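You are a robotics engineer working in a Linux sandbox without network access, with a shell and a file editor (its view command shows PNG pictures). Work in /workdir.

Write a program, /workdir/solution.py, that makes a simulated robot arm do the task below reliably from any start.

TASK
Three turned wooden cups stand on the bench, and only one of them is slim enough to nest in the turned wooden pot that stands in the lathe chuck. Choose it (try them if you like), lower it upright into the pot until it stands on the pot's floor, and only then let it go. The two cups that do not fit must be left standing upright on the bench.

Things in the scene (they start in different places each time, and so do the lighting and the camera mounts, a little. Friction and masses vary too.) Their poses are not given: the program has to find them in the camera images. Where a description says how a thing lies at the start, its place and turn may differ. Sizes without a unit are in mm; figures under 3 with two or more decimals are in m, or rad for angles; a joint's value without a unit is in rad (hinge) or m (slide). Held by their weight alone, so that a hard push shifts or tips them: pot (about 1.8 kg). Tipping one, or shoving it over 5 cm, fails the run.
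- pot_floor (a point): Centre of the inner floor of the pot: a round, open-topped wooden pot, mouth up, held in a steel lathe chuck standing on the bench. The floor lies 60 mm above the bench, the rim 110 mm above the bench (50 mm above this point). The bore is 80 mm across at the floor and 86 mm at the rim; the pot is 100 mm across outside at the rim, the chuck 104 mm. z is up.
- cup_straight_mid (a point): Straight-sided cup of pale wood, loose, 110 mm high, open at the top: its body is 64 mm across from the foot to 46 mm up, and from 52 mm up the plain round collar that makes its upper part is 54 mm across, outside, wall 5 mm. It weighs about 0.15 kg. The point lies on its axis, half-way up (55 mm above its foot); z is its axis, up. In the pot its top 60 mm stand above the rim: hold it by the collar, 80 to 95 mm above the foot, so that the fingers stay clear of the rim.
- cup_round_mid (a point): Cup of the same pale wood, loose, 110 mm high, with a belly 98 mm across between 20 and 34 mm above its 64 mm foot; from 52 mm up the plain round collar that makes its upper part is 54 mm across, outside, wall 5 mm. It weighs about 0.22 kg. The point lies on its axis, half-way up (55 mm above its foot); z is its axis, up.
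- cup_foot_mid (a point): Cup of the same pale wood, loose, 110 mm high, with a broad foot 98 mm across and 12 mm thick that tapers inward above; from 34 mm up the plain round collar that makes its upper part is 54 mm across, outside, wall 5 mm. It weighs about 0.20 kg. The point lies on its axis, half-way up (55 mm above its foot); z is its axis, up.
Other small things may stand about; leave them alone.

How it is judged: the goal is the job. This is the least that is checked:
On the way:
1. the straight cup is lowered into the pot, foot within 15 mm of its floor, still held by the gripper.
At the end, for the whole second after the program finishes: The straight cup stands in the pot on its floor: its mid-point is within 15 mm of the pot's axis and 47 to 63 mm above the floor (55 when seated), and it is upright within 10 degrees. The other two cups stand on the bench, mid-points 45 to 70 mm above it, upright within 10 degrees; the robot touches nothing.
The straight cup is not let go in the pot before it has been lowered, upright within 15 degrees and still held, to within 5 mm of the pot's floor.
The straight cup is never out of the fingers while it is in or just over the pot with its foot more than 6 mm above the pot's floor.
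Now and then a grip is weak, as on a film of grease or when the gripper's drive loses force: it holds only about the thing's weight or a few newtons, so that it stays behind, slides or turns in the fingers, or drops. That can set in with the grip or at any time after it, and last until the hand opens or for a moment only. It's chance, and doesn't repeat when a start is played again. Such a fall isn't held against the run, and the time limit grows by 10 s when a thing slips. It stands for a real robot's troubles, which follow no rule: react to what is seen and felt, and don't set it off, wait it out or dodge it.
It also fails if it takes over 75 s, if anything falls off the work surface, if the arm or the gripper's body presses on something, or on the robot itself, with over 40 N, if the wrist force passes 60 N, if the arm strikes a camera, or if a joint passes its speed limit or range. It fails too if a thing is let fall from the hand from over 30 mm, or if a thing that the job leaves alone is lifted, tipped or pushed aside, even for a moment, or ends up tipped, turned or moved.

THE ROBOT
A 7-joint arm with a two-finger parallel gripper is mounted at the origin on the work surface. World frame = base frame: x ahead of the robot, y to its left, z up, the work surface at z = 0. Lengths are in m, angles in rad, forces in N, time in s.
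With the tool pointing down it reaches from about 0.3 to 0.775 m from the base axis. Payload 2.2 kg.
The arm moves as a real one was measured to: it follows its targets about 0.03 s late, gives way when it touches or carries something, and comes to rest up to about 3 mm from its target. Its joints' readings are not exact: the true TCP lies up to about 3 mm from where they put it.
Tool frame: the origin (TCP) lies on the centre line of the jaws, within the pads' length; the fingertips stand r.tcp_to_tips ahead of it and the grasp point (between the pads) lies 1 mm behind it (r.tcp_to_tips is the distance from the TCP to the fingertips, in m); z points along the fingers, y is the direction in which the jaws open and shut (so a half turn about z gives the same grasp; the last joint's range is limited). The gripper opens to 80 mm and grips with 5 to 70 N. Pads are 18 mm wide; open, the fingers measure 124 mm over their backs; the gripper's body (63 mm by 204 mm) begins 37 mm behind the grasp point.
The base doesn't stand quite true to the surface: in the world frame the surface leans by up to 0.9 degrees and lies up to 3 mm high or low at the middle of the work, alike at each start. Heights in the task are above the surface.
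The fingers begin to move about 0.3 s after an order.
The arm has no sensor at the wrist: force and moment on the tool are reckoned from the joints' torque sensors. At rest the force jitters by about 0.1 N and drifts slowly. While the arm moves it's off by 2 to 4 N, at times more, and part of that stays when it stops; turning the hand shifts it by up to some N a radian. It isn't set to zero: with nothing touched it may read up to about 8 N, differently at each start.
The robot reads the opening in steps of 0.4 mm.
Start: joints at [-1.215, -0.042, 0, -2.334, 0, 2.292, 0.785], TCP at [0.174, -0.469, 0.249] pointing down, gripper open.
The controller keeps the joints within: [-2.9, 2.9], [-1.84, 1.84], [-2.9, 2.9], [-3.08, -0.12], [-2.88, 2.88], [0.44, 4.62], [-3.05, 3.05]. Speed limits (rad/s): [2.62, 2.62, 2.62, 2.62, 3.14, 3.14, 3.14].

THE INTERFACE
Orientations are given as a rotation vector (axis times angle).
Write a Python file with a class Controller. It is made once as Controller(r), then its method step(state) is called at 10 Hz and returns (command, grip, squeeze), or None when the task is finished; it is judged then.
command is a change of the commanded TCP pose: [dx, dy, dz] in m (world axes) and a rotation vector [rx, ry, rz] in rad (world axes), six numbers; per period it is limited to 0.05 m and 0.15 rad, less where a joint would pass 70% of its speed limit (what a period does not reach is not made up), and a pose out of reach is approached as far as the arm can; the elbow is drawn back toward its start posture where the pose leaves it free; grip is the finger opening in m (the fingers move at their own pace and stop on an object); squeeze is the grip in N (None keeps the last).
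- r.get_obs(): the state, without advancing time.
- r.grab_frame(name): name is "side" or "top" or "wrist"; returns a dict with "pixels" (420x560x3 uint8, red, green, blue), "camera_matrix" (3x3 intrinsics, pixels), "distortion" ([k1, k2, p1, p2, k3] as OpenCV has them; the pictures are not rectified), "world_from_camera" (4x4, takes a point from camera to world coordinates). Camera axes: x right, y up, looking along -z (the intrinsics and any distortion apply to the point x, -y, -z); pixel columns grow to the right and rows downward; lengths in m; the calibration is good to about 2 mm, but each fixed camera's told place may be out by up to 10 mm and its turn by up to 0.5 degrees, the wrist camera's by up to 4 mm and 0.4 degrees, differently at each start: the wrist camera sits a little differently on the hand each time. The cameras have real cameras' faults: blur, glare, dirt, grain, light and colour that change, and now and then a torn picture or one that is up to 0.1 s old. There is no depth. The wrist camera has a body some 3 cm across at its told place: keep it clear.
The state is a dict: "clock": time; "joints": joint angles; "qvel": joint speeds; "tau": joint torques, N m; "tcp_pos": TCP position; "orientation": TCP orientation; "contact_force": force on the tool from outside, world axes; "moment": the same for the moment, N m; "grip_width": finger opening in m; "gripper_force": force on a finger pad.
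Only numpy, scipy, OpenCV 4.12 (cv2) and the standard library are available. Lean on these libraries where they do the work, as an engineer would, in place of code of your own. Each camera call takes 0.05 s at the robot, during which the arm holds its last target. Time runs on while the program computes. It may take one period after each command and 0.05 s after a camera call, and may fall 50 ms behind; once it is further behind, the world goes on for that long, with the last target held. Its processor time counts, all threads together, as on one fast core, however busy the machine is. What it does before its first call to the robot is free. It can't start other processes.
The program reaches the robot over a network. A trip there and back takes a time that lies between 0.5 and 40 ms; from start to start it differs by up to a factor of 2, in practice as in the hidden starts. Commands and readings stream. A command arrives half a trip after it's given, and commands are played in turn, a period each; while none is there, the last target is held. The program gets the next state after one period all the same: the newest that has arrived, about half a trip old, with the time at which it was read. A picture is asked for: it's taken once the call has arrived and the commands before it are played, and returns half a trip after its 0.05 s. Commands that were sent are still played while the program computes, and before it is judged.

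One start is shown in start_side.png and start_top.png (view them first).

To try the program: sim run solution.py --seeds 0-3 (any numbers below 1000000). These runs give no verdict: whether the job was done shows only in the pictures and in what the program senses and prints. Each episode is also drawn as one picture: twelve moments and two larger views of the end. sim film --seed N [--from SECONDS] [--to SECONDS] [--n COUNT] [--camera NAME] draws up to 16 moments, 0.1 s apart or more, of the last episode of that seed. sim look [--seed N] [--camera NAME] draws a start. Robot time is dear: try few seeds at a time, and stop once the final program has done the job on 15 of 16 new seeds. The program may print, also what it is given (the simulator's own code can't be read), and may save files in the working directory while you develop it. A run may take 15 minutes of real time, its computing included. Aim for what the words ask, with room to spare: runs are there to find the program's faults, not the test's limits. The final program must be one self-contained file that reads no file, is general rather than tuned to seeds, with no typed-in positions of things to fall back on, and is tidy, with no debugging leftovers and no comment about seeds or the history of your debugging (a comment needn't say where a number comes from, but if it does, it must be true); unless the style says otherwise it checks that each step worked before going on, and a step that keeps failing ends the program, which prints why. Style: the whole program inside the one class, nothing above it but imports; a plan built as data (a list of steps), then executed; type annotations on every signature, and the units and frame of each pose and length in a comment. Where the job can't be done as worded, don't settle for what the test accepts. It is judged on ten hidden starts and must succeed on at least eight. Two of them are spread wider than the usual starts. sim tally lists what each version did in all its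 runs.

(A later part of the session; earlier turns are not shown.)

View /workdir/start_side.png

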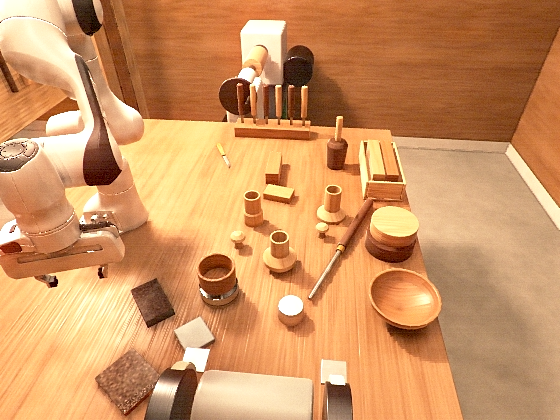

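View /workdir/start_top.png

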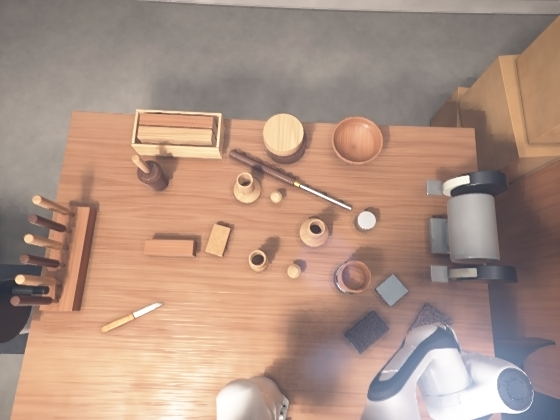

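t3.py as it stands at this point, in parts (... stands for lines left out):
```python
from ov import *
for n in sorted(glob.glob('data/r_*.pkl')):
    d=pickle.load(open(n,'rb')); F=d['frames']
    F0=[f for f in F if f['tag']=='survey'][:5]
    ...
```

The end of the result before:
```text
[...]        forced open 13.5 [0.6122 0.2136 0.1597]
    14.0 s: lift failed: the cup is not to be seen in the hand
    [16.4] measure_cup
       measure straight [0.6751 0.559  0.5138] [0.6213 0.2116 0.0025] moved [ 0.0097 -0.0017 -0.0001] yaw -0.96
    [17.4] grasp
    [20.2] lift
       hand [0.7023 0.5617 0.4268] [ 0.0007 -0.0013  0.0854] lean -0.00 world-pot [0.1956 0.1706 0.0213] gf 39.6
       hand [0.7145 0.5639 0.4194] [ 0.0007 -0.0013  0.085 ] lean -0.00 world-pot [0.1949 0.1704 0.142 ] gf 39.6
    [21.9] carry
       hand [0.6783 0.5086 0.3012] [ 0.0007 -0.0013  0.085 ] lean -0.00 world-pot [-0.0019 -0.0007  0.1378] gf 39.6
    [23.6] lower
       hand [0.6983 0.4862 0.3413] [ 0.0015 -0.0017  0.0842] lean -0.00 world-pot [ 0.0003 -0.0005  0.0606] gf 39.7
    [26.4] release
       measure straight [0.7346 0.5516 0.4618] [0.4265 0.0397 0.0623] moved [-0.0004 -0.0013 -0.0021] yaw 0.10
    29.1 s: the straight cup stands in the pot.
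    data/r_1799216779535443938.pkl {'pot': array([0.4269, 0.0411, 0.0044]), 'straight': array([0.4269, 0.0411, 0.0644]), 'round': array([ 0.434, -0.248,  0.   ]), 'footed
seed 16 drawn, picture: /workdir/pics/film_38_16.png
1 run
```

```bash
cd /workdir; cat > t4.py <<'E'
from ov import *
rows=[]
for n in ['data/r_1799216678143612698.pkl','data/r_1799216672806190888.pkl','data/r_1799216681276577864.pkl']:
    d=pickle.load(open(n,'rb')); F=[f for f in d['frames'] if f['tag']=='survey'][5:10]
    rows.append(np.hstack([f['pixels'][...,::-1] for f in F[1:]]))
cv2.imwrite('m.png',np.vstack(rows))
E
python3 t4.py
```

View /workdir/m.png

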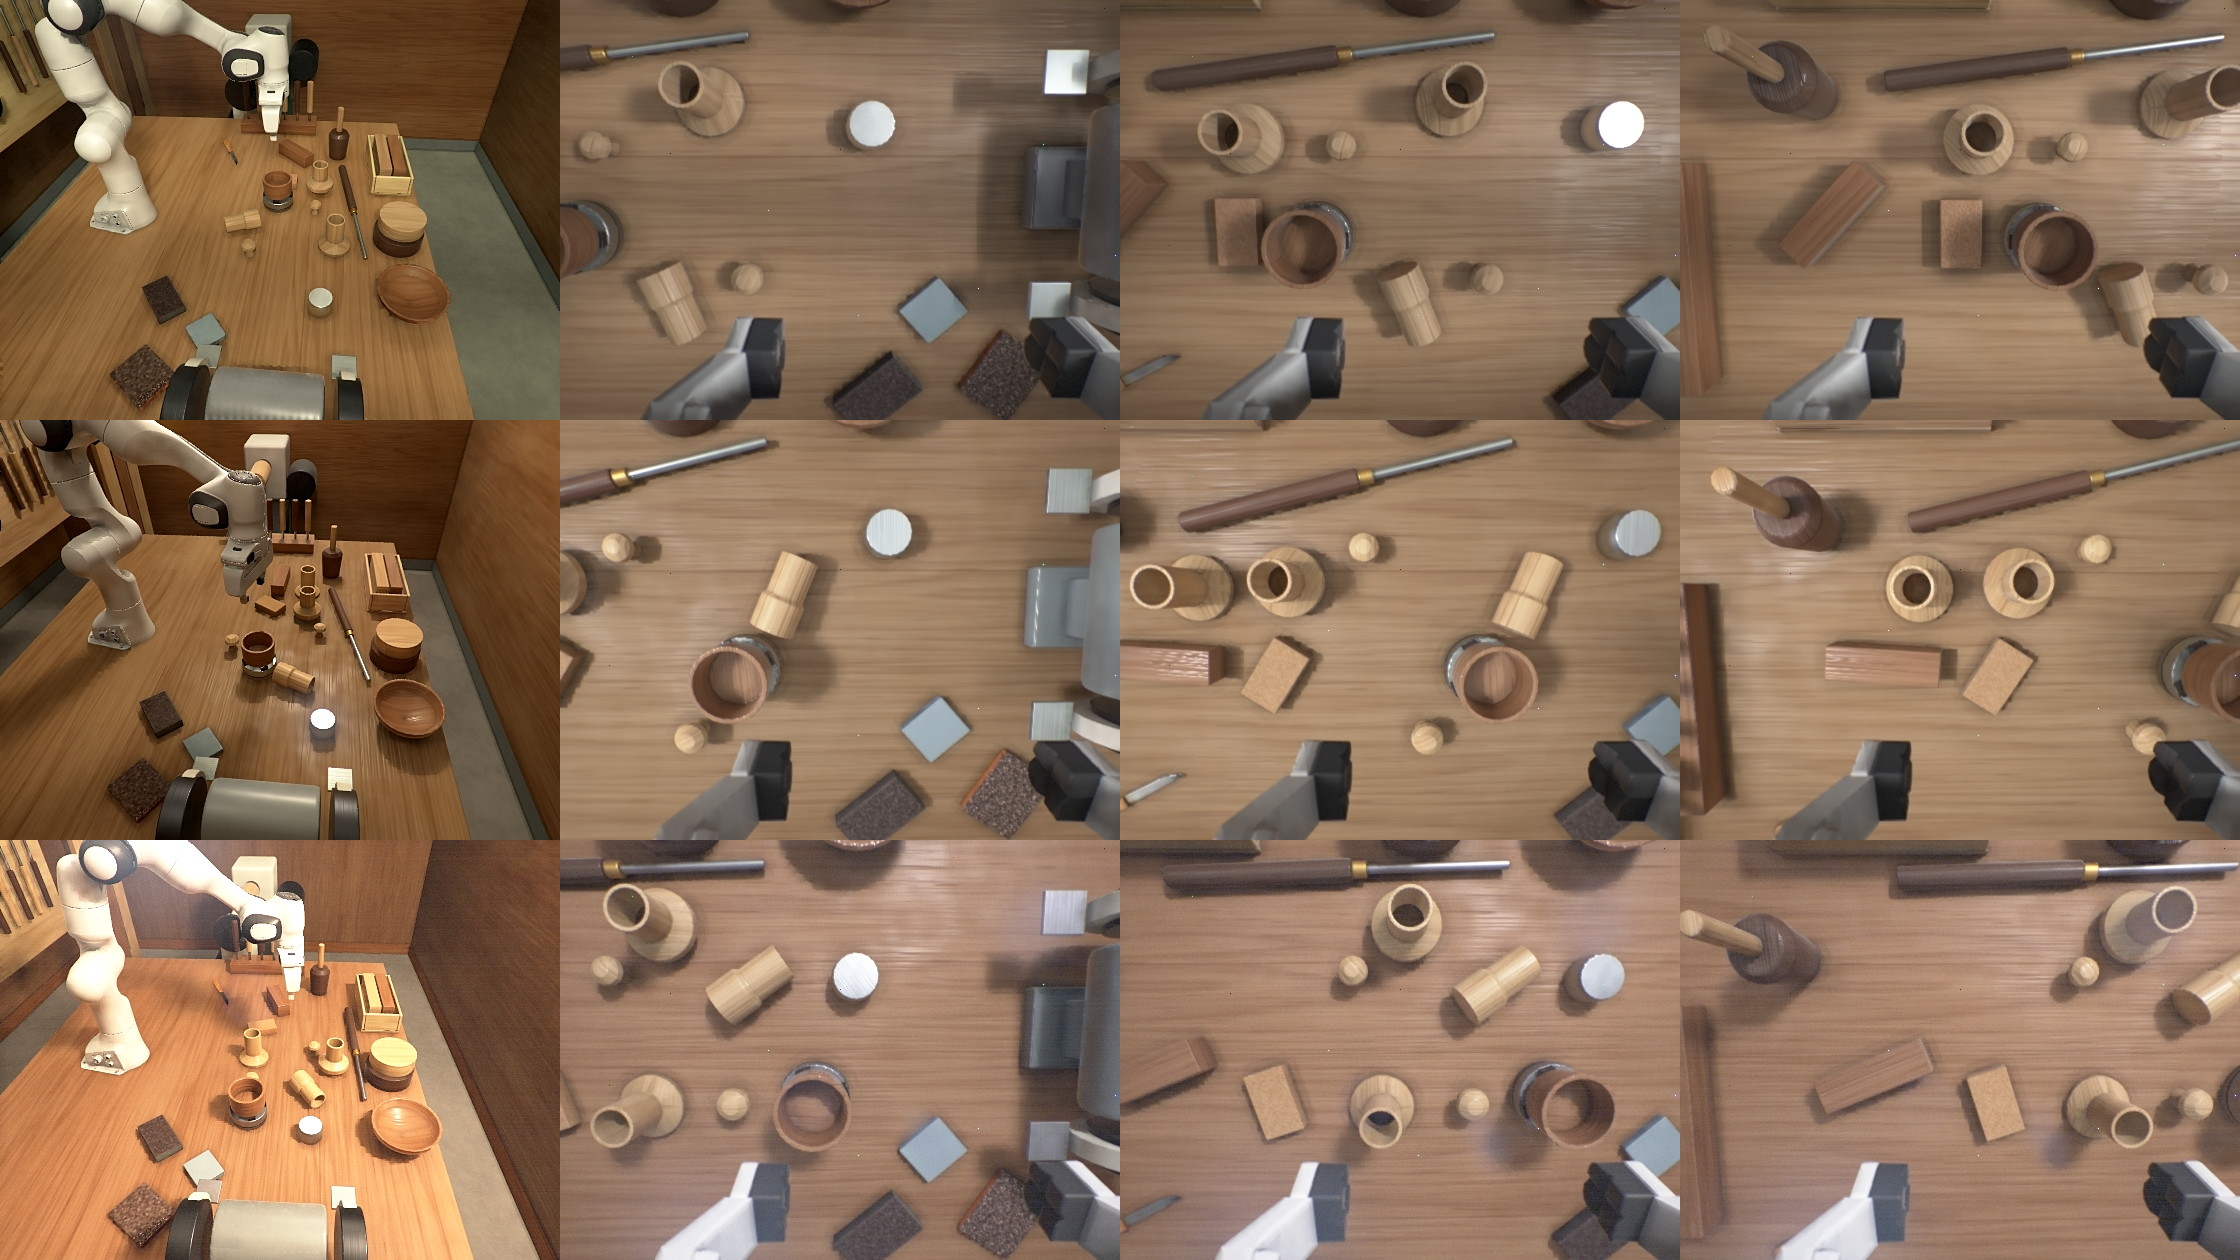

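```bash
cd /workdir; cp solution.py v2.py; cat > solution.py <<'E'
"""Nest the slim wooden cup in the pot that stands in the lathe chuck."""
import itertools
from typing import Any, Callable, Iterator, NamedTuple

import cv2
import numpy as np
from scipy import ndimage, optimize
from scipy.spatial.transform import Rotation


class Controller:
    """Finds the turned things by their outlines, then runs a plan step by step.

    Lengths are in m, angles in rad, forces in N, times in s. Poses are in the
    world (base) frame unless a comment names another. A turned thing's pose is
    the centre of its foot and the unit vector along its axis toward its mouth.
    """

    # One period's order: change of TCP pose (m and rad, world), opening (m), squeeze (N).
    Order = tuple[np.ndarray, float, float]

    class Failure(Exception):
        """A step's own check has shown that it did not work."""

    class Step(NamedTuple):
        action: Callable[[], Iterator]    # yields orders; raises Failure if its check fails
        fallback: Callable[[], Iterator]  # the action to go back to after a failure

    class View(NamedTuple):
        edges: np.ndarray   # per pixel: edge strength * (cos, sin) of twice the gradient's angle
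        matrix: np.ndarray  # 3x4, from a point (m, the view's frame) to the picture (px)
        eye: np.ndarray     # the camera's place, m, the view's frame
        slack: float        # how far the calibration may put a thing out, m

    class Outline(NamedTuple):
        points: np.ndarray    # m, the view's frame
        tangents: np.ndarray  # the edge's direction at each point, the view's frame
        shares: np.ndarray    # each point's weight in the mouth, the collar and the body

    class Fit(NamedTuple):
        scores: np.ndarray  # agreement of mouth, collar and body: 0 (none) to about 0.8
        foot: np.ndarray    # m, the view's frame
        axis: np.ndarray    # unit vector, the view's frame

    # Outer profiles as (radius, height above the foot) and the mouths' inner radii, all in m.
    PROFILES = {
        "straight": ((0.032, 0.0), (0.032, 0.046), (0.027, 0.052), (0.027, 0.110)),
        "round": ((0.032, 0.0), (0.049, 0.020), (0.049, 0.034), (0.027, 0.052), (0.027, 0.110)),
        "footed": ((0.049, 0.0), (0.049, 0.012), (0.027, 0.034), (0.027, 0.110)),
        "pot": ((0.052, 0.0), (0.052, 0.025), (0.046, 0.050), (0.050, 0.110)),
    }
    MOUTHS = {"straight": 0.022, "round": 0.022, "footed": 0.022, "pot": 0.043}
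    CUPS = ("straight", "round", "footed")
    HEIGHT = 0.110         # m from foot to rim, for the cups and the pot alike
    COLLAR_START = 0.053   # m above the foot; the cups differ only below this
    COLLAR_WIDTH = 0.054   # m
    LYING_HEIGHT = 0.032   # m, the straight cup's axis above the bench when it lies on its side
    POT_FLOOR = 0.060      # m above the chuck's foot

    GRIP_HEIGHT = 0.087    # m, TCP above the cup's foot
    HOVER = 0.225          # m, TCP above a thing's foot for a close look
    CARRY = 0.138          # m, the carried cup's foot above the bench
    TURNING = 0.300        # m, TCP above the bench while a fallen cup is turned upright
    SLANT = 0.42           # rad, how far the hand leans over a fallen cup's mouth to take it
    OPEN = 0.080           # m
    SQUEEZE = 40.0         # N
    PERIOD = 0.1           # s
    TRIES = 4              # failures of one step that end the program
    UP = np.array([0.0, 0.0, 1.0])

    SEARCH_AREA = ((0.24, 0.80), (-0.48, 0.42))  # m, world x and y: the bench within reach
    CELL = 0.002           # m, the pitch at which that area is searched
    INBOARD = 0.30         # m, world y either way: unmapped tall things may stand beyond it
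    SURVEY = ((0.52, -0.29, 0.42), (0.52, -0.03, 0.42), (0.52, 0.21, 0.42))  # m, TCP, world
    SURVEY_PITCH = 0.26    # rad; turns the wrist camera to look nearly straight down
    # Open fingers, gripper's body, camera and wrist as balls: x, y, z, radius; m, tool frame.
    HAND = np.array([(0.0, y, z, 0.012) for y in (-0.05, 0.05) for z in (-0.005, -0.025)]
                    + [(0.0, y, -0.069, 0.034) for y in (-0.072, -0.036, 0.0, 0.036, 0.072)]
                    + [(0.08, -0.025, -0.085, 0.02), (0.0, 0.0, -0.13, 0.05), (0.0, 0.0, -0.19, 0.06)])

    # ------------------------------------------------------------------ plan

    def __init__(self, r: Any) -> None:
        self.robot = r
        self.state = r.get_obs()
        heading = self.tool_pose()[:3, 0]
        # Where the TCP has been sent: x, y, z (m), then yaw and pitch (rad), world.
        self.pose = np.r_[self.state["tcp_pos"], np.arctan2(heading[1], heading[0]), 0.0]
        # 4x4, m, from the wrist camera's frame to the tool frame.
        self.camera_in_tool = np.linalg.inv(self.tool_pose()) @ r.grab_frame("wrist")["world_from_camera"]
        self.opening = self.OPEN               # m
        self.feet: dict[str, np.ndarray] = {}  # m, world: each turned thing's foot
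        self.rejected: list[np.ndarray] = []   # m, world: places that proved not to be the cup
        self.spots: list[np.ndarray] = []      # m, world: places where the cup has stood on the bench
        self.fallen: Controller.Fit | None = None  # world: the cup, if it lies on its side
        self.pot_yaw = 0.0                     # rad, world: the hand's heading over the pot
        self.holding = False
        # The cup in the tool frame, as it was taken and as it was last seen.
        self.taken = self.held = self.Fit(np.zeros(3), self.GRIP_HEIGHT * self.UP, -self.UP)
        plan = [
            self.Step(self.survey, fallback=self.survey),
            self.Step(self.measure_pot, fallback=self.survey),
            self.Step(self.stand_up_if_fallen, fallback=self.survey),
            self.Step(self.measure_cup, fallback=self.survey),
            self.Step(self.grasp, fallback=self.measure_cup),
            self.Step(self.lift, fallback=self.measure_cup),
            self.Step(self.carry, fallback=self.survey),
            self.Step(self.lower, fallback=self.measure_pot),
            self.Step(self.release, fallback=self.measure_cup),
        ]
        self.orders = self.execute(plan)

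    def step(self, state: dict[str, Any]) -> Order | None:
        self.state = state
        return next(self.orders, None)

    def execute(self, plan: list[Step]) -> Iterator[Order]:
        """Run the steps in turn; after a failure, free the hand and go back to the fallback."""
        actions = [step.action for step in plan]
        failures = [0] * len(plan)
        index = 0
        while index < len(plan):
            try:
                yield from actions[index]()
                index += 1
            except self.Failure as failure:
                failures[index] += 1
                print(f"{self.state['clock']:.1f} s: {actions[index].__name__} failed: {failure}")
                yield from self.back_out()
                if failures[index] >= self.TRIES:
                    print(f"Giving up: {actions[index].__name__} keeps failing ({failure}).")
                    return
                index = actions.index(plan[index].fallback)
        print(f"{self.state['clock']:.1f} s: the straight cup stands in the pot.")

    # ----------------------------------------------------------------- steps

    def survey(self) -> Iterator[Order]:
        """Find the pot and the three cups with all the cameras."""
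        views = [self.look(name) for name in ("top", "side")]
        for place in self.SURVEY:
            yield from self.move(np.array(place), 0.0, self.SURVEY_PITCH, speed=0.45)
            yield from self.wait(0.3)
            views.append(self.look("wrist"))
        pots = self.rim_candidates(views, "pot", 3)
        self.feet["pot"] = pots[np.argmax([self.judge(views, "pot", foot, self.UP).sum() for foot in pots])]
        cups = [foot for foot in self.rim_candidates(views, "straight", 6) if not self.in_pot(foot)]
        cups.append(self.pot_floor())
        scores = np.array([[self.judge(views, kind, foot, self.UP).sum() for foot in cups] for kind in self.CUPS])
        if len(cups) < len(self.CUPS) or np.sort(scores.max(axis=0))[-2] < 0.6:
            raise self.Failure("the cups are not to be seen")
        for place in self.rejected:
            scores[0] -= 0.3 * (np.linalg.norm(np.array(cups) - place, axis=1) < 0.03)
        for row, column in zip(*optimize.linear_sum_assignment(scores, maximize=True)):
            self.feet[self.CUPS[row]] = cups[column]
        if self.spots:
            self.fallen = self.find_fallen(views[2:])

    def measure_pot(self) -> Iterator[Order]:
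        """Measure the pot from close by, with the hand turned as it will be for lowering."""
        self.pot_yaw = self.choose_yaw(self.pot_floor())
        yield from self.hover(self.feet["pot"], self.pot_yaw)
        self.feet["pot"] = self.measure("pot", self.feet["pot"], 0.016)[0].foot

    def stand_up_if_fallen(self) -> Iterator[Order]:
        """Take a cup that has dropped and toppled by its collar, and stand it on the bench."""
        if self.fallen is None:
            return
        cup, self.fallen = self.fallen, None
        yield from self.hover((cup.foot + 0.055 * cup.axis) * [1, 1, 0], self.yaw_along(cup))
        cup = self.measure_fallen(cup)
        yaw, place = self.yaw_along(cup), cup.foot + 0.094 * cup.axis
        if self.clearance(place, yaw, -self.SLANT) < 0.002:
            raise self.Failure("the fallen cup lies too close to its neighbours for the hand")
        spot, spot_yaw = self.choose_stand([(cup.foot + 0.04 * cup.axis) - self.LYING_HEIGHT * self.UP, *self.spots])
        yield from self.hover(place - 0.06 * self.UP, yaw, -self.SLANT)
        yield from self.take(place)
        into_tool = self.attitude(yaw, -self.SLANT).inv()
        self.held = self.Fit(cup.scores, into_tool.apply(cup.foot - place), into_tool.apply(cup.axis))
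        self.feet["straight"] = spot
        yield from self.move(np.r_[place[:2], self.TURNING], speed=0.25)
        yield from self.move(np.r_[spot[:2], self.TURNING], spot_yaw, 0.0)
        yield from self.move(self.pose[:3], pitch=-self.lean(), turn_rate=0.8)
        yield from self.settle()
        yield from self.set_down(spot)
        yield from self.let_go()

    def measure_cup(self) -> Iterator[Order]:
        """Look at the chosen cup from two heights and make sure that it is the slim one."""
        near = self.feet["straight"]
        yield from self.hover(near, self.pot_yaw if self.in_pot(near) else self.choose_yaw(near))
        self.rejected.append(near)
        cup, view = self.measure("straight", near, 0.016)
        bodies = [self.fit(view, kind, cup.foot, self.UP, 0.001).scores[2] for kind in self.CUPS]
        if max(bodies) > bodies[0] + 0.03 and not self.in_pot(cup.foot):
            raise self.Failure("the thing under the hand is not the slim cup")
        yield from self.move(cup.foot + (self.HEIGHT + 0.035) * self.UP, speed=0.2)
        yield from self.settle()
        closer, _ = self.measure("straight", cup.foot, 0.008)
        if np.linalg.norm(closer.foot - cup.foot) > 0.007:
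            raise self.Failure("the thing under the hand does not have the cup's size")
        self.rejected.pop()
        self.feet["straight"] = closer.foot
        if not self.in_pot(closer.foot):
            self.spots.append(closer.foot)

    def grasp(self) -> Iterator[Order]:
        """Take the cup by its collar and note how it sits in the hand."""
        yield from self.take(self.feet["straight"] + self.GRIP_HEIGHT * self.UP)
        self.held = self.Fit(np.zeros(3), self.GRIP_HEIGHT * self.UP, -self.UP)
        self.held = self.taken = self.fit(self.hand_view(), "straight", self.held.foot, -self.UP, 0.008)
        if self.state["gripper_force"] < 0.5 * self.SQUEEZE:
            raise self.Failure("the fingers do not press as ordered")

    def lift(self) -> Iterator[Order]:
        """Raise the cup above the rims, and see that it comes along."""
        for height in (self.pose[2] + 0.02, self.feet["pot"][2] + self.CARRY + self.GRIP_HEIGHT):
            yield from self.move(np.r_[self.pose[:2], height], speed=0.2)
            yield from self.wait(self.PERIOD)
            self.track_cup()
            slide = self.held.foot[2] - self.taken.foot[2]
            if abs(slide) > 0.006 or abs(self.lean()) > 0.1:
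                raise self.Failure(f"the cup has slid {slide * 1000:.0f} mm and turned {self.lean():.2f} rad")

    def carry(self) -> Iterator[Order]:
        """Bring the cup's foot over the pot's mouth."""
        above = self.feet["pot"] + self.CARRY * self.UP
        if (yield from self.move_cup(above, self.pot_yaw, stop_force=15.0)):
            raise self.Failure("the cup met something on its way")
        yield from self.wait(0.2)
        self.track_cup()
        if np.linalg.norm(self.cup_foot()[:2] - above[:2]) > 0.003 or abs(self.lean() + self.pose[4]) > 0.05:
            yield from self.move_cup(above, speed=0.1)
            yield from self.settle()

    def lower(self) -> Iterator[Order]:
        """Lower the cup until the pot's floor carries it."""
        floor = self.pot_floor()
        free = self.state["contact_force"][2]
        if not (yield from self.move_cup(floor + 0.010 * self.UP, speed=0.07, stop_force=9.0)):
            yield from self.wait(0.2)
            free = self.state["contact_force"][2]
            yield from self.move_cup(floor - 0.009 * self.UP, speed=0.015, stop_force=5.0)
        yield from self.wait(0.2)
        felt = self.state["contact_force"][2] - free > 2.5
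        self.track_cup()
        # A weak grip cannot pass on the floor's push, and then the picture alone has to show it.
        gap = self.cup_foot() - floor
        if gap[2] > (0.008 if felt else 0.003) or np.linalg.norm(gap[:2]) > 0.012:
            raise self.Failure(f"the cup's foot has stopped {np.round(gap * 1000)} mm from the floor's centre")
        if abs(self.lean() + self.pose[4]) > 0.2:
            raise self.Failure("the cup leans in the pot")

    def release(self) -> Iterator[Order]:
        """Let go, rise, and see that the cup stands on the pot's floor."""
        floor = self.feet["straight"] = self.pot_floor()
        yield from self.let_go()
        yield from self.hover(floor, self.pot_yaw)
        gap = self.measure("straight", floor, 0.016)[0].foot - floor
        if abs(gap[2]) > 0.008 or np.linalg.norm(gap[:2]) > 0.012:
            raise self.Failure("the cup does not stand on the pot's floor")

    # -------------------------------------------------------------- handling

    def back_out(self) -> Iterator[Order]:
        """After a failure: put back a cup that is still held, then open and rise."""
        yield from self.halt()
        try:
            if self.holding:
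                self.check_grip()
                yield from self.set_down(self.feet["straight"])
        except self.Failure:
            if self.in_pot(self.state["tcp_pos"]):
                self.feet["straight"] = self.pot_floor()
        yield from self.let_go()

    def take(self, place: np.ndarray) -> Iterator[Order]:
        """Lower the open hand to a TCP place (m) and close it on the collar."""
        if (yield from self.move(place, speed=0.08, stop_force=10.0)):
            raise self.Failure("the hand met something on its way down")
        yield from self.set_fingers(0.0)
        self.check_grip()
        self.holding = True

    def set_down(self, foot: np.ndarray) -> Iterator[Order]:
        """Stand the held cup with its foot at this place (m)."""
        if np.linalg.norm(self.pose[:2] - foot[:2]) > 0.02:
            for place in (self.cup_foot(), foot):
                yield from self.move_cup(np.r_[place[:2], self.feet["pot"][2] + self.CARRY], speed=0.2)
        if not (yield from self.move_cup(foot + 0.010 * self.UP, speed=0.12, stop_force=9.0)):
            yield from self.move_cup(foot - 0.008 * self.UP, speed=0.025, stop_force=5.0)
        yield from self.wait(0.2)

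    def let_go(self) -> Iterator[Order]:
        """Open the hand and draw it straight up, clear of the cups."""
        self.holding = False
        if self.opening < self.OPEN:
            yield from self.set_fingers(self.OPEN)
        yield from self.move(np.r_[self.pose[:2], max(self.pose[2], self.HOVER)], speed=0.2, stop_force=40.0)

    def set_fingers(self, opening: float) -> Iterator[Order]:
        """Order an opening (m) and wait until the fingers have stopped."""
        self.opening = opening
        yield from self.wait(0.5)
        for _ in range(15):
            before = self.state["grip_width"]
            yield from self.wait(self.PERIOD)
            if abs(self.state["grip_width"] - before) < 0.0006:
                break

    def check_grip(self) -> None:
        if abs(self.state["grip_width"] - self.COLLAR_WIDTH) > 0.006:
            raise self.Failure("the cup's collar is not between the fingers")

    def lean(self) -> float:
        """How far (rad) the held cup's foot has swung toward the tool's x axis."""
        return float(np.arctan2(-self.held.axis[0], -self.held.axis[2]))

    def cup_foot(self) -> np.ndarray:
        """The held cup's foot (m, world)."""
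        return (self.tool_pose() @ np.r_[self.held.foot, 1.0])[:3]

    def pot_floor(self) -> np.ndarray:
        """The centre of the pot's floor (m, world)."""
        return self.feet["pot"] + self.POT_FLOOR * self.UP

    def in_pot(self, point: np.ndarray) -> bool:
        """Whether a point (m, world) lies in or over the pot's mouth."""
        return bool(np.linalg.norm((point - self.feet["pot"])[:2]) < self.MOUTHS["pot"])

    # ------------------------------------------------------ room for the hand

    def clearance(self, place: np.ndarray, yaw: float, pitch: float) -> float:
        """Least gap (m) from the open hand at a TCP pose (m, rad) to the pot and the wide cups."""
        balls = place + self.attitude(yaw, pitch).apply(self.HAND[:, :3])
        levels = np.linspace(0.0, self.HEIGHT, 12)
        gaps = []
        for kind in ("pot", "round", "footed"):
            radii, heights = np.transpose(self.PROFILES[kind])
            offset = balls - self.feet[kind]
            aside = np.hypot(offset[:, :1], offset[:, 1:2]) - np.interp(levels, heights, radii)
            gaps.append(np.hypot(np.maximum(aside, 0.0), offset[:, 2:] - levels) - self.HAND[:, 3:])
        return float(np.min(gaps))

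    def crowding(self, place: np.ndarray, yaw: float, pitch: float) -> float:
        """Cost (m) of a TCP pose (m, rad) for nearing the neighbours and for reaching outboard."""
        balls = place + self.attitude(yaw, pitch).apply(self.HAND[:, :3])
        outboard = np.max(np.abs(balls[:, 1]) + self.HAND[:, 3]) - self.INBOARD
        return max(0.0, outboard) + 3 * max(0.0, 0.018 - self.clearance(place, yaw, pitch))

    def choose_yaw(self, foot: np.ndarray) -> float:
        """The hand's heading (rad) for holding an upright cup whose foot is at this place (m)."""
        bearing = np.arctan2(foot[1], foot[0])
        yaws = bearing + np.linspace(-2.0, 2.0, 41)
        costs = [self.crowding(foot + self.GRIP_HEIGHT * self.UP, yaw, 0.0)
                 + 0.003 * (abs(yaw - self.pose[3]) + abs(yaw - bearing)) for yaw in yaws]
        return float(yaws[np.argmin(costs)])

    def choose_stand(self, spots: list[np.ndarray]) -> tuple[np.ndarray, float]:
        """A spot (m) and heading (rad) at which the hand, nearly level, can stand the cup up."""
        pitch, options = np.pi / 2 - self.SLANT, []
        for spot, turn in itertools.product(spots, np.r_[-1.8:-1.4:0.15, 1.5:3.5:0.15]):
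            yaw, place = np.arctan2(spot[1], spot[0]) + turn, spot + self.GRIP_HEIGHT * self.UP
            wrist = place + self.attitude(yaw, pitch).apply(self.HAND[-1, :3])
            reach = np.linalg.norm(wrist[:2])
            if 0.38 < reach < 0.72 and self.clearance(place, yaw, pitch) > 0.008:
                options.append((self.crowding(place, yaw, pitch) + 0.05 * abs(reach - 0.58), spot, yaw))
        if not options:
            raise self.Failure("there is no room to stand the fallen cup up")
        return options[np.argmin([option[0] for option in options])][1:]

    @staticmethod
    def yaw_along(cup: Fit) -> float:
        """Heading (rad) toward a fallen cup's mouth, within the last joint's range."""
        bearing = np.arctan2(cup.foot[1], cup.foot[0])
        turn = (np.arctan2(cup.axis[1], cup.axis[0]) - bearing + 2.35) % (2 * np.pi) - 2.35
        return float(bearing + np.clip(turn, -2.15, 3.75))

    # ---------------------------------------------------------------- motion

    @staticmethod
    def attitude(yaw: float, pitch: float) -> Rotation:
        """Tool pointing down, its x axis heading along yaw, its tips pitched that way (rad)."""
        return Rotation.from_euler("ZYX", [yaw, -pitch, np.pi])

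    def tool_pose(self) -> np.ndarray:
        """4x4 from the tool frame to the world (m), as the joints put it."""
        pose = np.eye(4)
        pose[:3, :3] = Rotation.from_rotvec(self.state["orientation"]).as_matrix()
        pose[:3, 3] = self.state["tcp_pos"]
        return pose

    def order(self, change: np.ndarray) -> Iterator[Order]:
        """Play one period (change: m and rad, world), then check any grip."""
        yield change, self.opening, self.SQUEEZE
        if self.holding:
            self.check_grip()

    def wait(self, duration: float) -> Iterator[Order]:
        for _ in range(round(duration / self.PERIOD)):
            yield from self.order(np.zeros(6))

    def move(self, place: np.ndarray, yaw: float | None = None, pitch: float | None = None,
             speed: float = 0.3, turn_rate: float = 1.2, stop_force: float = 25.0) -> Iterator[Order]:
        """Move the TCP straight to place (m); returns True if stop_force (N) ended the move early.

        The hand turns to yaw and pitch (rad) on the way; None keeps either as it is.
        Speed (m/s) and turn_rate (rad/s) are the most that is reached.
        """
        start, force = self.pose, self.state["contact_force"]
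        way = np.r_[place, start[3] if yaw is None else yaw, start[4] if pitch is None else pitch] - start
        cruise = max(np.linalg.norm(way[:3]) / speed, np.linalg.norm(way[3:]) / turn_rate)
        ramp = np.ones(1 + min(round(speed / 0.08), 5))
        pace = np.convolve(np.ones(int(cruise / self.PERIOD) + 1), ramp)
        for share in np.cumsum(pace) / pace.sum():
            last, self.pose = self.pose, start + share * way
            turn = self.attitude(*self.pose[3:]) * self.attitude(*last[3:]).inv()
            yield from self.order(np.r_[self.pose[:3] - last[:3], turn.as_rotvec()])
            push = self.state["contact_force"] - force
            if -push @ way[:3] > stop_force * np.linalg.norm(way[:3]) or np.linalg.norm(push) > stop_force + 12:
                yield from self.halt()
                return True
        return False

    def move_cup(self, foot: np.ndarray, yaw: float | None = None, speed: float = 0.3,
                 stop_force: float = 25.0) -> Iterator[Order]:
        """Like move, but for the held cup's foot (m), with the hand pitched to keep the cup upright."""
        yaw, pitch = self.pose[3] if yaw is None else yaw, -self.lean()
        place = foot - self.attitude(yaw, pitch).apply(self.held.foot)
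        return (yield from self.move(place, yaw, pitch, speed, stop_force=stop_force))

    def halt(self) -> Iterator[Order]:
        """Draw the target back to within 3 mm of the TCP, so that the arm stops pushing."""
        lead = self.pose[:3] - self.state["tcp_pos"]
        change = np.r_[np.clip(lead, -0.003, 0.003) - lead, 0.0, 0.0, 0.0]
        self.pose = self.pose + change[:5]
        yield change, self.opening, self.SQUEEZE

    def settle(self) -> Iterator[Order]:
        """Come to rest and take out what the arm is short of its target."""
        yield from self.wait(0.3)
        turn = self.attitude(*self.pose[3:]) * Rotation.from_rotvec(self.state["orientation"]).inv()
        yield from self.order(np.r_[self.pose[:3] - self.state["tcp_pos"], turn.as_rotvec()])
        yield from self.wait(self.PERIOD)

    def hover(self, foot: np.ndarray, yaw: float, pitch: float = 0.0) -> Iterator[Order]:
        """Stand still over a thing's foot (m) with the hand at this yaw and pitch (rad)."""
        if (yield from self.move(foot + self.HOVER * self.UP, yaw, pitch, speed=0.4)):
            raise self.Failure("the hand met something on its way")
        yield from self.settle()

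    # ------------------------------------------------------------- measuring

    def look(self, camera: str) -> View:
        """A camera's view in the world frame."""
        frame = self.robot.grab_frame(camera)
        return self.make_view(frame, frame["world_from_camera"], 0.006 if camera == "wrist" else 0.014)

    def hand_view(self) -> View:
        """The wrist camera's view in the tool frame."""
        return self.make_view(self.robot.grab_frame("wrist"), self.camera_in_tool, 0.006)

    def measure(self, kind: str, near: np.ndarray, reach: float) -> tuple[Fit, View]:
        """Fit an upright thing within reach (m) of a foot (m) until two wrist pictures agree."""
        fits = []
        for _ in range(4):
            view = self.look("wrist")
            fit = self.fit(view, kind, near, self.UP, reach)
            if fit.scores[0] > 0.35 and fit.scores[1] > 0.15:
                if any(np.linalg.norm(fit.foot - earlier.foot) < 0.003 for earlier in fits):
                    return fit, view
                fits.append(fit)
        raise self.Failure(f"the outline of the {kind} shape is not where it was expected")

    def measure_fallen(self, rough: Fit) -> Fit:
        """The fallen cup's pose (world) from close by; it rests on its body or dips onto its rim."""
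        middle = rough.foot + self.HEIGHT / 2 * rough.axis
        headings = np.arctan2(rough.axis[1], rough.axis[0]) + np.add.outer([0.0, np.pi], np.linspace(-0.12, 0.12, 9))
        axes = [np.array([np.cos(heading), np.sin(heading), -dip])
                for heading in headings.ravel() for dip in (0.0, 0.078)]
        for _ in range(2):
            view = self.look("wrist")
            fits = [self.best_shift(view, "straight", middle - self.HEIGHT / 2 * axis * [1, 1, 0], axis,
                                    self.lattice((0.015, 0.015, 0.0), 0.0012)) for axis in axes]
            best = fits[np.argmax([fit.scores.sum() for fit in fits])]
            best = self.fit(view, "straight", best.foot, best.axis, 0.006)
            if best.scores[1:].min() > 0.2:
                return best
        raise self.Failure("the fallen cup is not where it seemed to lie")

    def track_cup(self) -> None:
        """Update the held cup's pose: between the pads it can slide, and turn about the tool's y."""
        leans = np.r_[0.0, np.linspace(0.08, 0.48, 11), np.linspace(-0.08, -0.48, 11)]
        slides = self.lattice((0.006, 0.0, 0.022), 0.001) + 0.007 * self.UP
        for _ in range(3):
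            view = self.hand_view()
            fits = [self.best_shift(view, "straight", turn.apply(self.taken.foot), turn.apply(-self.UP),
                                    turn.apply(slides)) for turn in Rotation.from_euler("y", leans)]
            # A small lean looks much like a small slide, so it has to fit clearly better to count.
            best = fits[np.argmax([fit.scores.sum() for fit in fits] + 0.1 * (leans == 0))]
            best = self.fit(view, "straight", best.foot, best.axis, 0.001)
            if best.scores.mean() > 0.25:
                self.held = best
                return
        raise self.Failure("the cup is not to be seen in the hand")

    # ------------------------------------------------------ outline matching

    def make_view(self, frame: dict[str, Any], pose: np.ndarray, slack: float) -> View:
        """Edge picture of a frame whose camera stands at pose (4x4, m, the view's frame)."""
        picture = cv2.undistort(frame["pixels"], frame["camera_matrix"], frame["distortion"])
        picture = cv2.GaussianBlur(cv2.medianBlur(picture, 3).astype(np.float32), (0, 0), 0.7)
        gx, gy = (cv2.Sobel(picture, cv2.CV_32F, *order, scale=0.125) for order in ((1, 0), (0, 1)))
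        xx, yy, xy = (np.einsum("ijk,ijk->ij", a, b) for a, b in ((gx, gx), (gy, gy), (gx, gy)))
        size = np.sqrt(xx + yy) + 1e-3
        usual = 1.0 + cv2.blur(size, (31, 31))
        edges = np.dstack((xx - yy, 2 * xy)) / (size * (size + usual))[..., None]
        matrix = frame["camera_matrix"] @ np.diag([1.0, -1.0, -1.0]) @ np.linalg.inv(pose)[:3]
        return self.View(edges, matrix, pose[:3, 3], slack)

    @staticmethod
    def project(view: View, points: np.ndarray) -> np.ndarray:
        """Pixel columns and rows of points (m, the view's frame)."""
        seen = points @ view.matrix[:, :3].T + view.matrix[:, 3]
        return (seen[..., :2] / np.maximum(seen[..., 2:], 1e-3)).astype(np.float32)

    def covers(self, view: View, points: np.ndarray, margin: int = 20) -> np.ndarray:
        """Whether points (m, the view's frame) lie margin (px) inside the picture."""
        pixels = self.project(view, points)
        return ((pixels > margin) & (pixels < np.array(view.edges.shape[1::-1]) - margin)).all(axis=-1)

    def outline(self, view: View, kind: str, foot: np.ndarray, axis: np.ndarray) -> Outline:
        """The edges that a turned thing at this pose (m, the view's frame) shows to the view."""
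        profile = self.PROFILES[kind]
        rise = (view.eye - foot) @ axis
        toward = view.eye - foot - rise * axis
        away = np.linalg.norm(toward)
        # Worked out in the thing's frame: origin at the foot, x toward the eye, z along the axis.
        basis = np.array([toward / away, np.cross(axis, toward / away), axis])
        turn = np.linspace(0, 2 * np.pi, 48, endpoint=False)
        ring = np.c_[np.cos(turn), np.sin(turn), 0 * turn]
        circles = ((self.MOUTHS[kind], self.HEIGHT), *profile)
        points = [radius * ring + height * self.UP for radius, height in circles]
        tangents = [np.cross(self.UP, ring)] * len(circles)
        for (r0, h0), (r1, h1) in itertools.pairwise(profile):
            grazing = (r0 + (r1 - r0) / (h1 - h0) * (rise - h0)) / away
            for side in (-1, 1) if abs(grazing) < 1 else ():
                out = np.array([grazing, side * np.sqrt(1 - grazing ** 2), 0.0])
                low, high = r0 * out + h0 * self.UP, r1 * out + h1 * self.UP
                points.append(np.linspace(low, high, int((h1 - h0) / 0.004) + 2)[1:-1])
                tangents.append(np.tile((high - low) / (h1 - h0), (len(points[-1]), 1)))
        points, tangents = np.vstack(points), np.vstack(tangents)
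        parts = np.where(points[:, 2] > self.COLLAR_START, 1, 2)
        parts[:len(ring)] = 0
        sight = np.array([away, 0.0, rise]) - points
        sight /= np.linalg.norm(sight, axis=1, keepdims=True)
        rays = points + np.arange(0.003, 0.13, 0.004)[:, None, None] * sight
        radii, heights = np.transpose(profile)
        solid = np.interp(rays[..., 2], heights, radii, left=0.0, right=0.0) - 0.0003
        shown = ~(np.hypot(rays[..., 0], rays[..., 1]) < solid).any(axis=0)
        points = foot + points[shown] @ basis
        shares = np.eye(3)[parts[shown]] * self.covers(view, points, 2)[:, None]
        return self.Outline(points, tangents[shown] @ basis, shares / np.maximum(shares.sum(axis=0), 12))

    @staticmethod
    def lattice(reach: tuple[float, float, float], pitch: float) -> np.ndarray:
        """Shifts (m) pitch apart, out to reach along x, y and z."""
        lines = [pitch * np.arange(-round(far / pitch), round(far / pitch) + 1) for far in reach]
        return np.stack(np.meshgrid(*lines), axis=-1).reshape(-1, 3)

    def best_shift(self, view: View, kind: str, foot: np.ndarray, axis: np.ndarray, shifts: np.ndarray) -> Fit:
        """The shift (m, the view's frame) at which the picture's edges run best along the outline."""
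        points, tangents, shares = self.outline(view, kind, foot, axis)
        along = self.project(view, points + 0.001 * tangents) - self.project(view, points)
        angle = 2 * np.arctan2(along[:, 0], -along[:, 1])
        edges = cv2.remap(view.edges, self.project(view, points + shifts[:, None]), None, cv2.INTER_LINEAR)
        scores = (edges[..., 0] * np.cos(angle) + edges[..., 1] * np.sin(angle)) @ shares
        best = np.argmax(scores @ [1.0, 1.0, 0.7])
        return self.Fit(scores[best], foot + shifts[best], axis)

    def fit(self, view: View, kind: str, foot: np.ndarray, axis: np.ndarray, reach: float) -> Fit:
        """Best place for a thing within about reach (m) of foot (m, the view's frame)."""
        coarse = self.lattice((reach, reach, reach / 2), max(reach / 12, 0.0005))
        foot = self.best_shift(view, kind, foot, axis, coarse).foot
        return self.best_shift(view, kind, foot, axis, self.lattice((0.0015, 0.0015, 0.003), 0.0004))

    def judge(self, views: list[View], kind: str, foot: np.ndarray, axis: np.ndarray) -> np.ndarray:
        """The views' agreement with a thing near this pose (m); the better calibrated count more."""
        views = [view for view in views if self.covers(view, foot + self.HEIGHT * axis)]
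        scores = [self.best_shift(view, kind, foot, axis,
                                  self.lattice((view.slack + 0.004, view.slack + 0.004, 0.0), 0.0015)).scores
                  for view in views]
        return np.average(scores, axis=0, weights=[1 / view.slack for view in views]) if views else np.zeros(3)

    # ---------------------------------------------------- searching the bench

    def plane(self, level: float) -> np.ndarray:
        """The search area's cells at a height (m) above the bench, as points (m, world)."""
        xs, ys = (np.arange(low, high, self.CELL) for low, high in self.SEARCH_AREA)
        return np.stack(np.meshgrid(xs, ys, [level], indexing="ij"), axis=-1)[:, :, 0]

    def plane_edges(self, view: View, plane: np.ndarray) -> np.ndarray:
        """The view's edges as they would run in that plane: strength * exp(2j * normal's heading)."""
        pixels = self.project(view, plane)
        edges = cv2.remap(view.edges, pixels, None, cv2.INTER_LINEAR)
        angle = np.arctan2(edges[..., 1], edges[..., 0]) / 2
        nx, ny = (np.cos(angle) * slope[..., 0] + np.sin(angle) * slope[..., 1]
                  for slope in np.gradient(pixels, axis=(0, 1)))
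        return np.hypot(edges[..., 0], edges[..., 1]) * np.exp(2j * np.arctan2(ny, nx))

    @staticmethod
    def correlate(edges: np.ndarray, pattern: np.ndarray) -> np.ndarray:
        """Mean agreement of a plane's edges with a pattern of edges, centred on each cell."""
        return sum(cv2.filter2D(part(edges).astype(np.float32), -1, part(pattern))
                   for part in (np.real, np.imag)) / np.abs(pattern).sum()

    @staticmethod
    def peaks(scores: np.ndarray, plane: np.ndarray, count: int) -> list[tuple[int, int]]:
        """The best cells of the plane, at least 0.05 m apart."""
        cells = []
        for _ in range(count):
            cells.append(np.unravel_index(scores.argmax(), scores.shape))
            scores = np.where(np.linalg.norm(plane - plane[cells[-1]], axis=-1) < 0.05, -1.0, scores)
        return cells

    def rim_candidates(self, views: list[View], kind: str, count: int) -> list[np.ndarray]:
        """Feet (m) under the places at rim height that look most like this rim, best first."""
        plane = self.plane(self.HEIGHT)
        dx, dy = np.mgrid[-27:28, -27:28] * self.CELL
        rings = sum(np.exp(-0.5 * ((np.hypot(dx, dy) - radius) / 0.0012) ** 2)
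                    for radius in (self.MOUTHS[kind], self.PROFILES[kind][-1][0]))
        total, weight = 0.0, 1.0
        for view in views:
            scores = self.correlate(self.plane_edges(view, plane), rings * np.exp(2j * np.arctan2(dy, dx)))
            inside = self.covers(view, plane)
            total += inside * ndimage.maximum_filter(scores, 2 * round(view.slack / self.CELL) + 1)
            weight += inside
        cells = self.peaks(ndimage.gaussian_filter(total / weight, 1.5), plane, count)
        return [plane[cell] - self.HEIGHT * self.UP for cell in cells]

    def find_fallen(self, views: list[View]) -> Fit | None:
        """The straight cup's rough pose (world) if the views show it lying on its side."""
        plane = self.plane(self.LYING_HEIGHT)
        edges = sum(self.plane_edges(view, plane) for view in views)
        edges /= np.maximum(sum(self.covers(view, plane, 0) for view in views), 1)
        dx, dy = np.mgrid[-32:33, -32:33] * self.CELL
        radii, heights = np.transpose(self.PROFILES["straight"])
        headings, maps = np.linspace(0, 2 * np.pi, 60, endpoint=False), []
        for heading in headings:
            along = dx * np.cos(heading) + dy * np.sin(heading)
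            across = np.abs(dy * np.cos(heading) - dx * np.sin(heading))
            outside = across - np.interp(along + self.HEIGHT / 2, heights, radii)
            beyond = np.abs(along) - self.HEIGHT / 2
            sides = np.exp(-0.5 * (outside / 0.002) ** 2) * (beyond < 0)
            ends = np.exp(-0.5 * (beyond / 0.003) ** 2) * (outside < 0)
            maps.append(self.correlate(edges, (ends - sides) * np.exp(2j * heading)))
        maps, fits = np.array(maps), []
        for cell in self.peaks(maps.max(axis=0), plane, 6):
            for heading in headings[maps[:, cell[0], cell[1]].argmax()] + np.add.outer([0, np.pi], [-0.05, 0, 0.05]).ravel():
                axis = np.array([np.cos(heading), np.sin(heading), 0.0])
                foot = plane[cell] - self.HEIGHT / 2 * axis
                fits.append(self.Fit(self.judge(views, "straight", foot, axis), foot, axis))
        best = fits[np.argmax([fit.scores[1:].min() for fit in fits])]
        return best if best.scores[1:].min() > 0.2 else None
E
cat > t5.py <<'E'
from ov import *
import time,solution
src=open('solution.py').read().replace("return best if best.scores[1:].min() > 0.2 else None","return best,sorted([round(max(f.scores[1:].min() for f in fits[i:i+6]),2) for i in range(0,36,6)])[::-1]")
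g={}; exec(src,g); c=g['Controller'].__new__(g['Controller'])
for n in sorted(glob.glob('data/r_*.pkl')):
    d=pickle.load(open(n,'rb')); F=[f for f in d['frames'] if f['tag']=='survey']
    for k in range(0,min(len(F),10),5):
        V=[c.make_view(f,f['world_from_camera'],.006 if f['name']=='wrist' else .014) for f in F[k:k+5]]
        t=time.process_time(); b,o=c.find_fallen(V[2:]); t=time.process_time()-t
        sc=np.array([[c.judge(V,kk,p,c.UP).sum() for kk in c.CUPS] for p in c.rim_candidates(V,'straight',6)])
        print(n[-10:],k,b.scores,b.foot,b.axis,np.array(o),'%.1f'%t, 'straight',sc[:,0].round(2))
E
python3 t5.py
```

```text
085603.pkl 0 [0.     0.4333 0.1621] [0.4783 0.2005 0.032 ] [-0.9881 -0.1541  0.    ] [0.16 0.11 0.03 0.   0.   0.  ] 1.7 straight [1.68 1.14 1.28 0.83 0.68 0.35]
335027.pkl 0 [0.296  0.2075 0.1981] [ 0.6276 -0.4011  0.032 ] [0.2611 0.9653 0.    ] [0.2  0.18 0.13 0.12 0.04 0.  ] 1.3 straight [1.64 1.4  1.21 1.09 0.67 0.49]
908427.pkl 0 [0.     0.3776 0.1644] [0.4749 0.201  0.032 ] [-0.9985 -0.0547  0.    ] [0.16 0.14 0.13 0.13 0.   0.  ] 1.4 straight [1.55 1.25 1.22 0.92 0.7  0.43]
459733.pkl 0 [0.0531 0.1808 0.1414] [ 0.5553 -0.4409  0.032 ] [0.05   0.9988 0.    ] [ 0.14  0.13  0.12  0.1   0.   -0.  ] 1.5 straight [1.53 1.27 1.11 1.08 0.52 0.55]
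567559.pkl 0 [0.     0.5214 0.1604] [0.5409 0.229  0.032 ] [-0.9985 -0.0547  0.    ] [0.16 0.14 0.09 0.07 0.02 0.  ] 1.6 straight [1.46 1.3  1.32 0.99 0.79 0.48]
570763.pkl 0 [0.251  0.2271 0.2653] [ 0.6934 -0.4018  0.032 ] [-0.2079  0.9781  0.    ] [0.23 0.17 0.15 0.09 0.07 0.  ] 1.2 straight [1.68 1.27 1.2  1.   0.7  0.52]
340298.pkl 0 [0.     0.324  0.1493] [0.4533 0.2698 0.032 ] [-0.9327 -0.3606  0.    ] [0.15 0.11 0.1  0.09 0.04 0.01] 1.2 straight [1.57 1.37 1.21 0.88 0.56 0.5 ]
251234.pkl 0 [0.     0.3622 0.1916] [0.4736 0.1505 0.032 ] [-0.866  0.5    0.   ] [0.19 0.17 0.17 0.11 0.03 0.02] 1.3 straight [1.54 1.26 1.27 0.76 0.67 0.53]
492006.pkl 0 [0.     0.3867 0.1828] [0.4683 0.2085 0.032 ] [-0.9881 -0.1541  0.    ] [0.18 0.14 0.13 0.13 0.05 0.03] 1.3 straight [1.3  1.24 1.61 0.97 0.64 0.53]
407557.pkl 0 [0.     0.4559 0.1314] [0.5378 0.1746 0.032 ] [-0.9781  0.2079  0.    ] [0.13 0.12 0.08 0.08 0.07 0.06] 1.3 straight [1.29 1.28 1.57 1.22 0.7  0.48]
947224.pkl 0 [0.     0.3045 0.1677] [0.498 0.241 0.032] [0. 1. 0.] [ 0.17  0.15  0.12  0.    0.   -0.01] 1.2 straight [1.25 1.25 1.44 1.01 0.53 0.72]
924250.pkl 0 [0.     0.3909 0.1952] [0.4632 0.1259 0.032 ] [-0.9665  0.2565  0.    ] [0.2  0.17 0.06 0.06 0.05 0.02] 1.2 straight [1.3  1.18 1.22 1.07 0.54 0.61]
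190888.pkl 0 [0.     0.2152 0.1668] [ 0.5855 -0.1817  0.032 ] [ 0.1541 -0.9881  0.    ] [0.17 0.15 0.13 0.13 0.08 0.07] 1.3 straight [1.62 1.42 1.22 1.07 0.73 0.48]
190888.pkl 5 [0.     0.6808 0.4376] [ 0.5238 -0.1756  0.032 ] [ 0.9135 -0.4067  0.    ] [0.44 0.16 0.13 0.12 0.11 0.1 ] 1.2 straight [1.43 1.21 1.09 0.46 0.61 0.64]
612698.pkl 0 [0.0559 0.28   0.1794] [ 0.5277 -0.1167  0.032 ] [-0.1045  0.9945  0.    ] [0.18 0.14 0.13 0.07 0.07 0.06] 1.3 straight [1.37 1.19 1.18 0.99 0.7  0.53]
612698.pkl 5 [0.     0.4765 0.394 ] [ 0.4293 -0.0122  0.032 ] [-0.9327 -0.3606  0.    ] [0.39 0.14 0.07 0.06 0.06 0.06] 1.2 straight [1.16 1.13 1.17 0.41 0.68 0.55]
577864.pkl 0 [0.     0.4438 0.1173] [0.4931 0.1864 0.032 ] [-0.9653 -0.2611  0.    ] [0.12 0.09 0.08 0.05 0.   0.  ] 1.3 straight [1.4  1.25 1.51 0.79 0.45 0.89]
577864.pkl 5 [0.2721 0.4282 0.2838] [ 0.5859 -0.1039  0.032 ] [ 0.5466 -0.8374  0.    ] [0.28 0.14 0.12 0.09 0.02 0.  ] 1.3 straight [1.4  1.27 0.81 0.86 0.45 0.59]
742856.pkl 0 [0.3885 0.4174 0.152 ] [0.3971 0.1787 0.032 ] [ 0.9988 -0.05    0.    ] [ 0.15  0.15  0.11  0.08  0.02 -0.03] 1.3 straight [1.46 1.25 1.08 0.79 0.86 0.41]
443938.pkl 0 [0.     0.5451 0.1209] [0.5412 0.1439 0.032 ] [-0.9665  0.2565  0.    ] [0.12 0.11 0.11 0.09 0.04 0.  ] 1.3 straight [1.49 1.63 1.33 1.09 0.71 0.61]
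```

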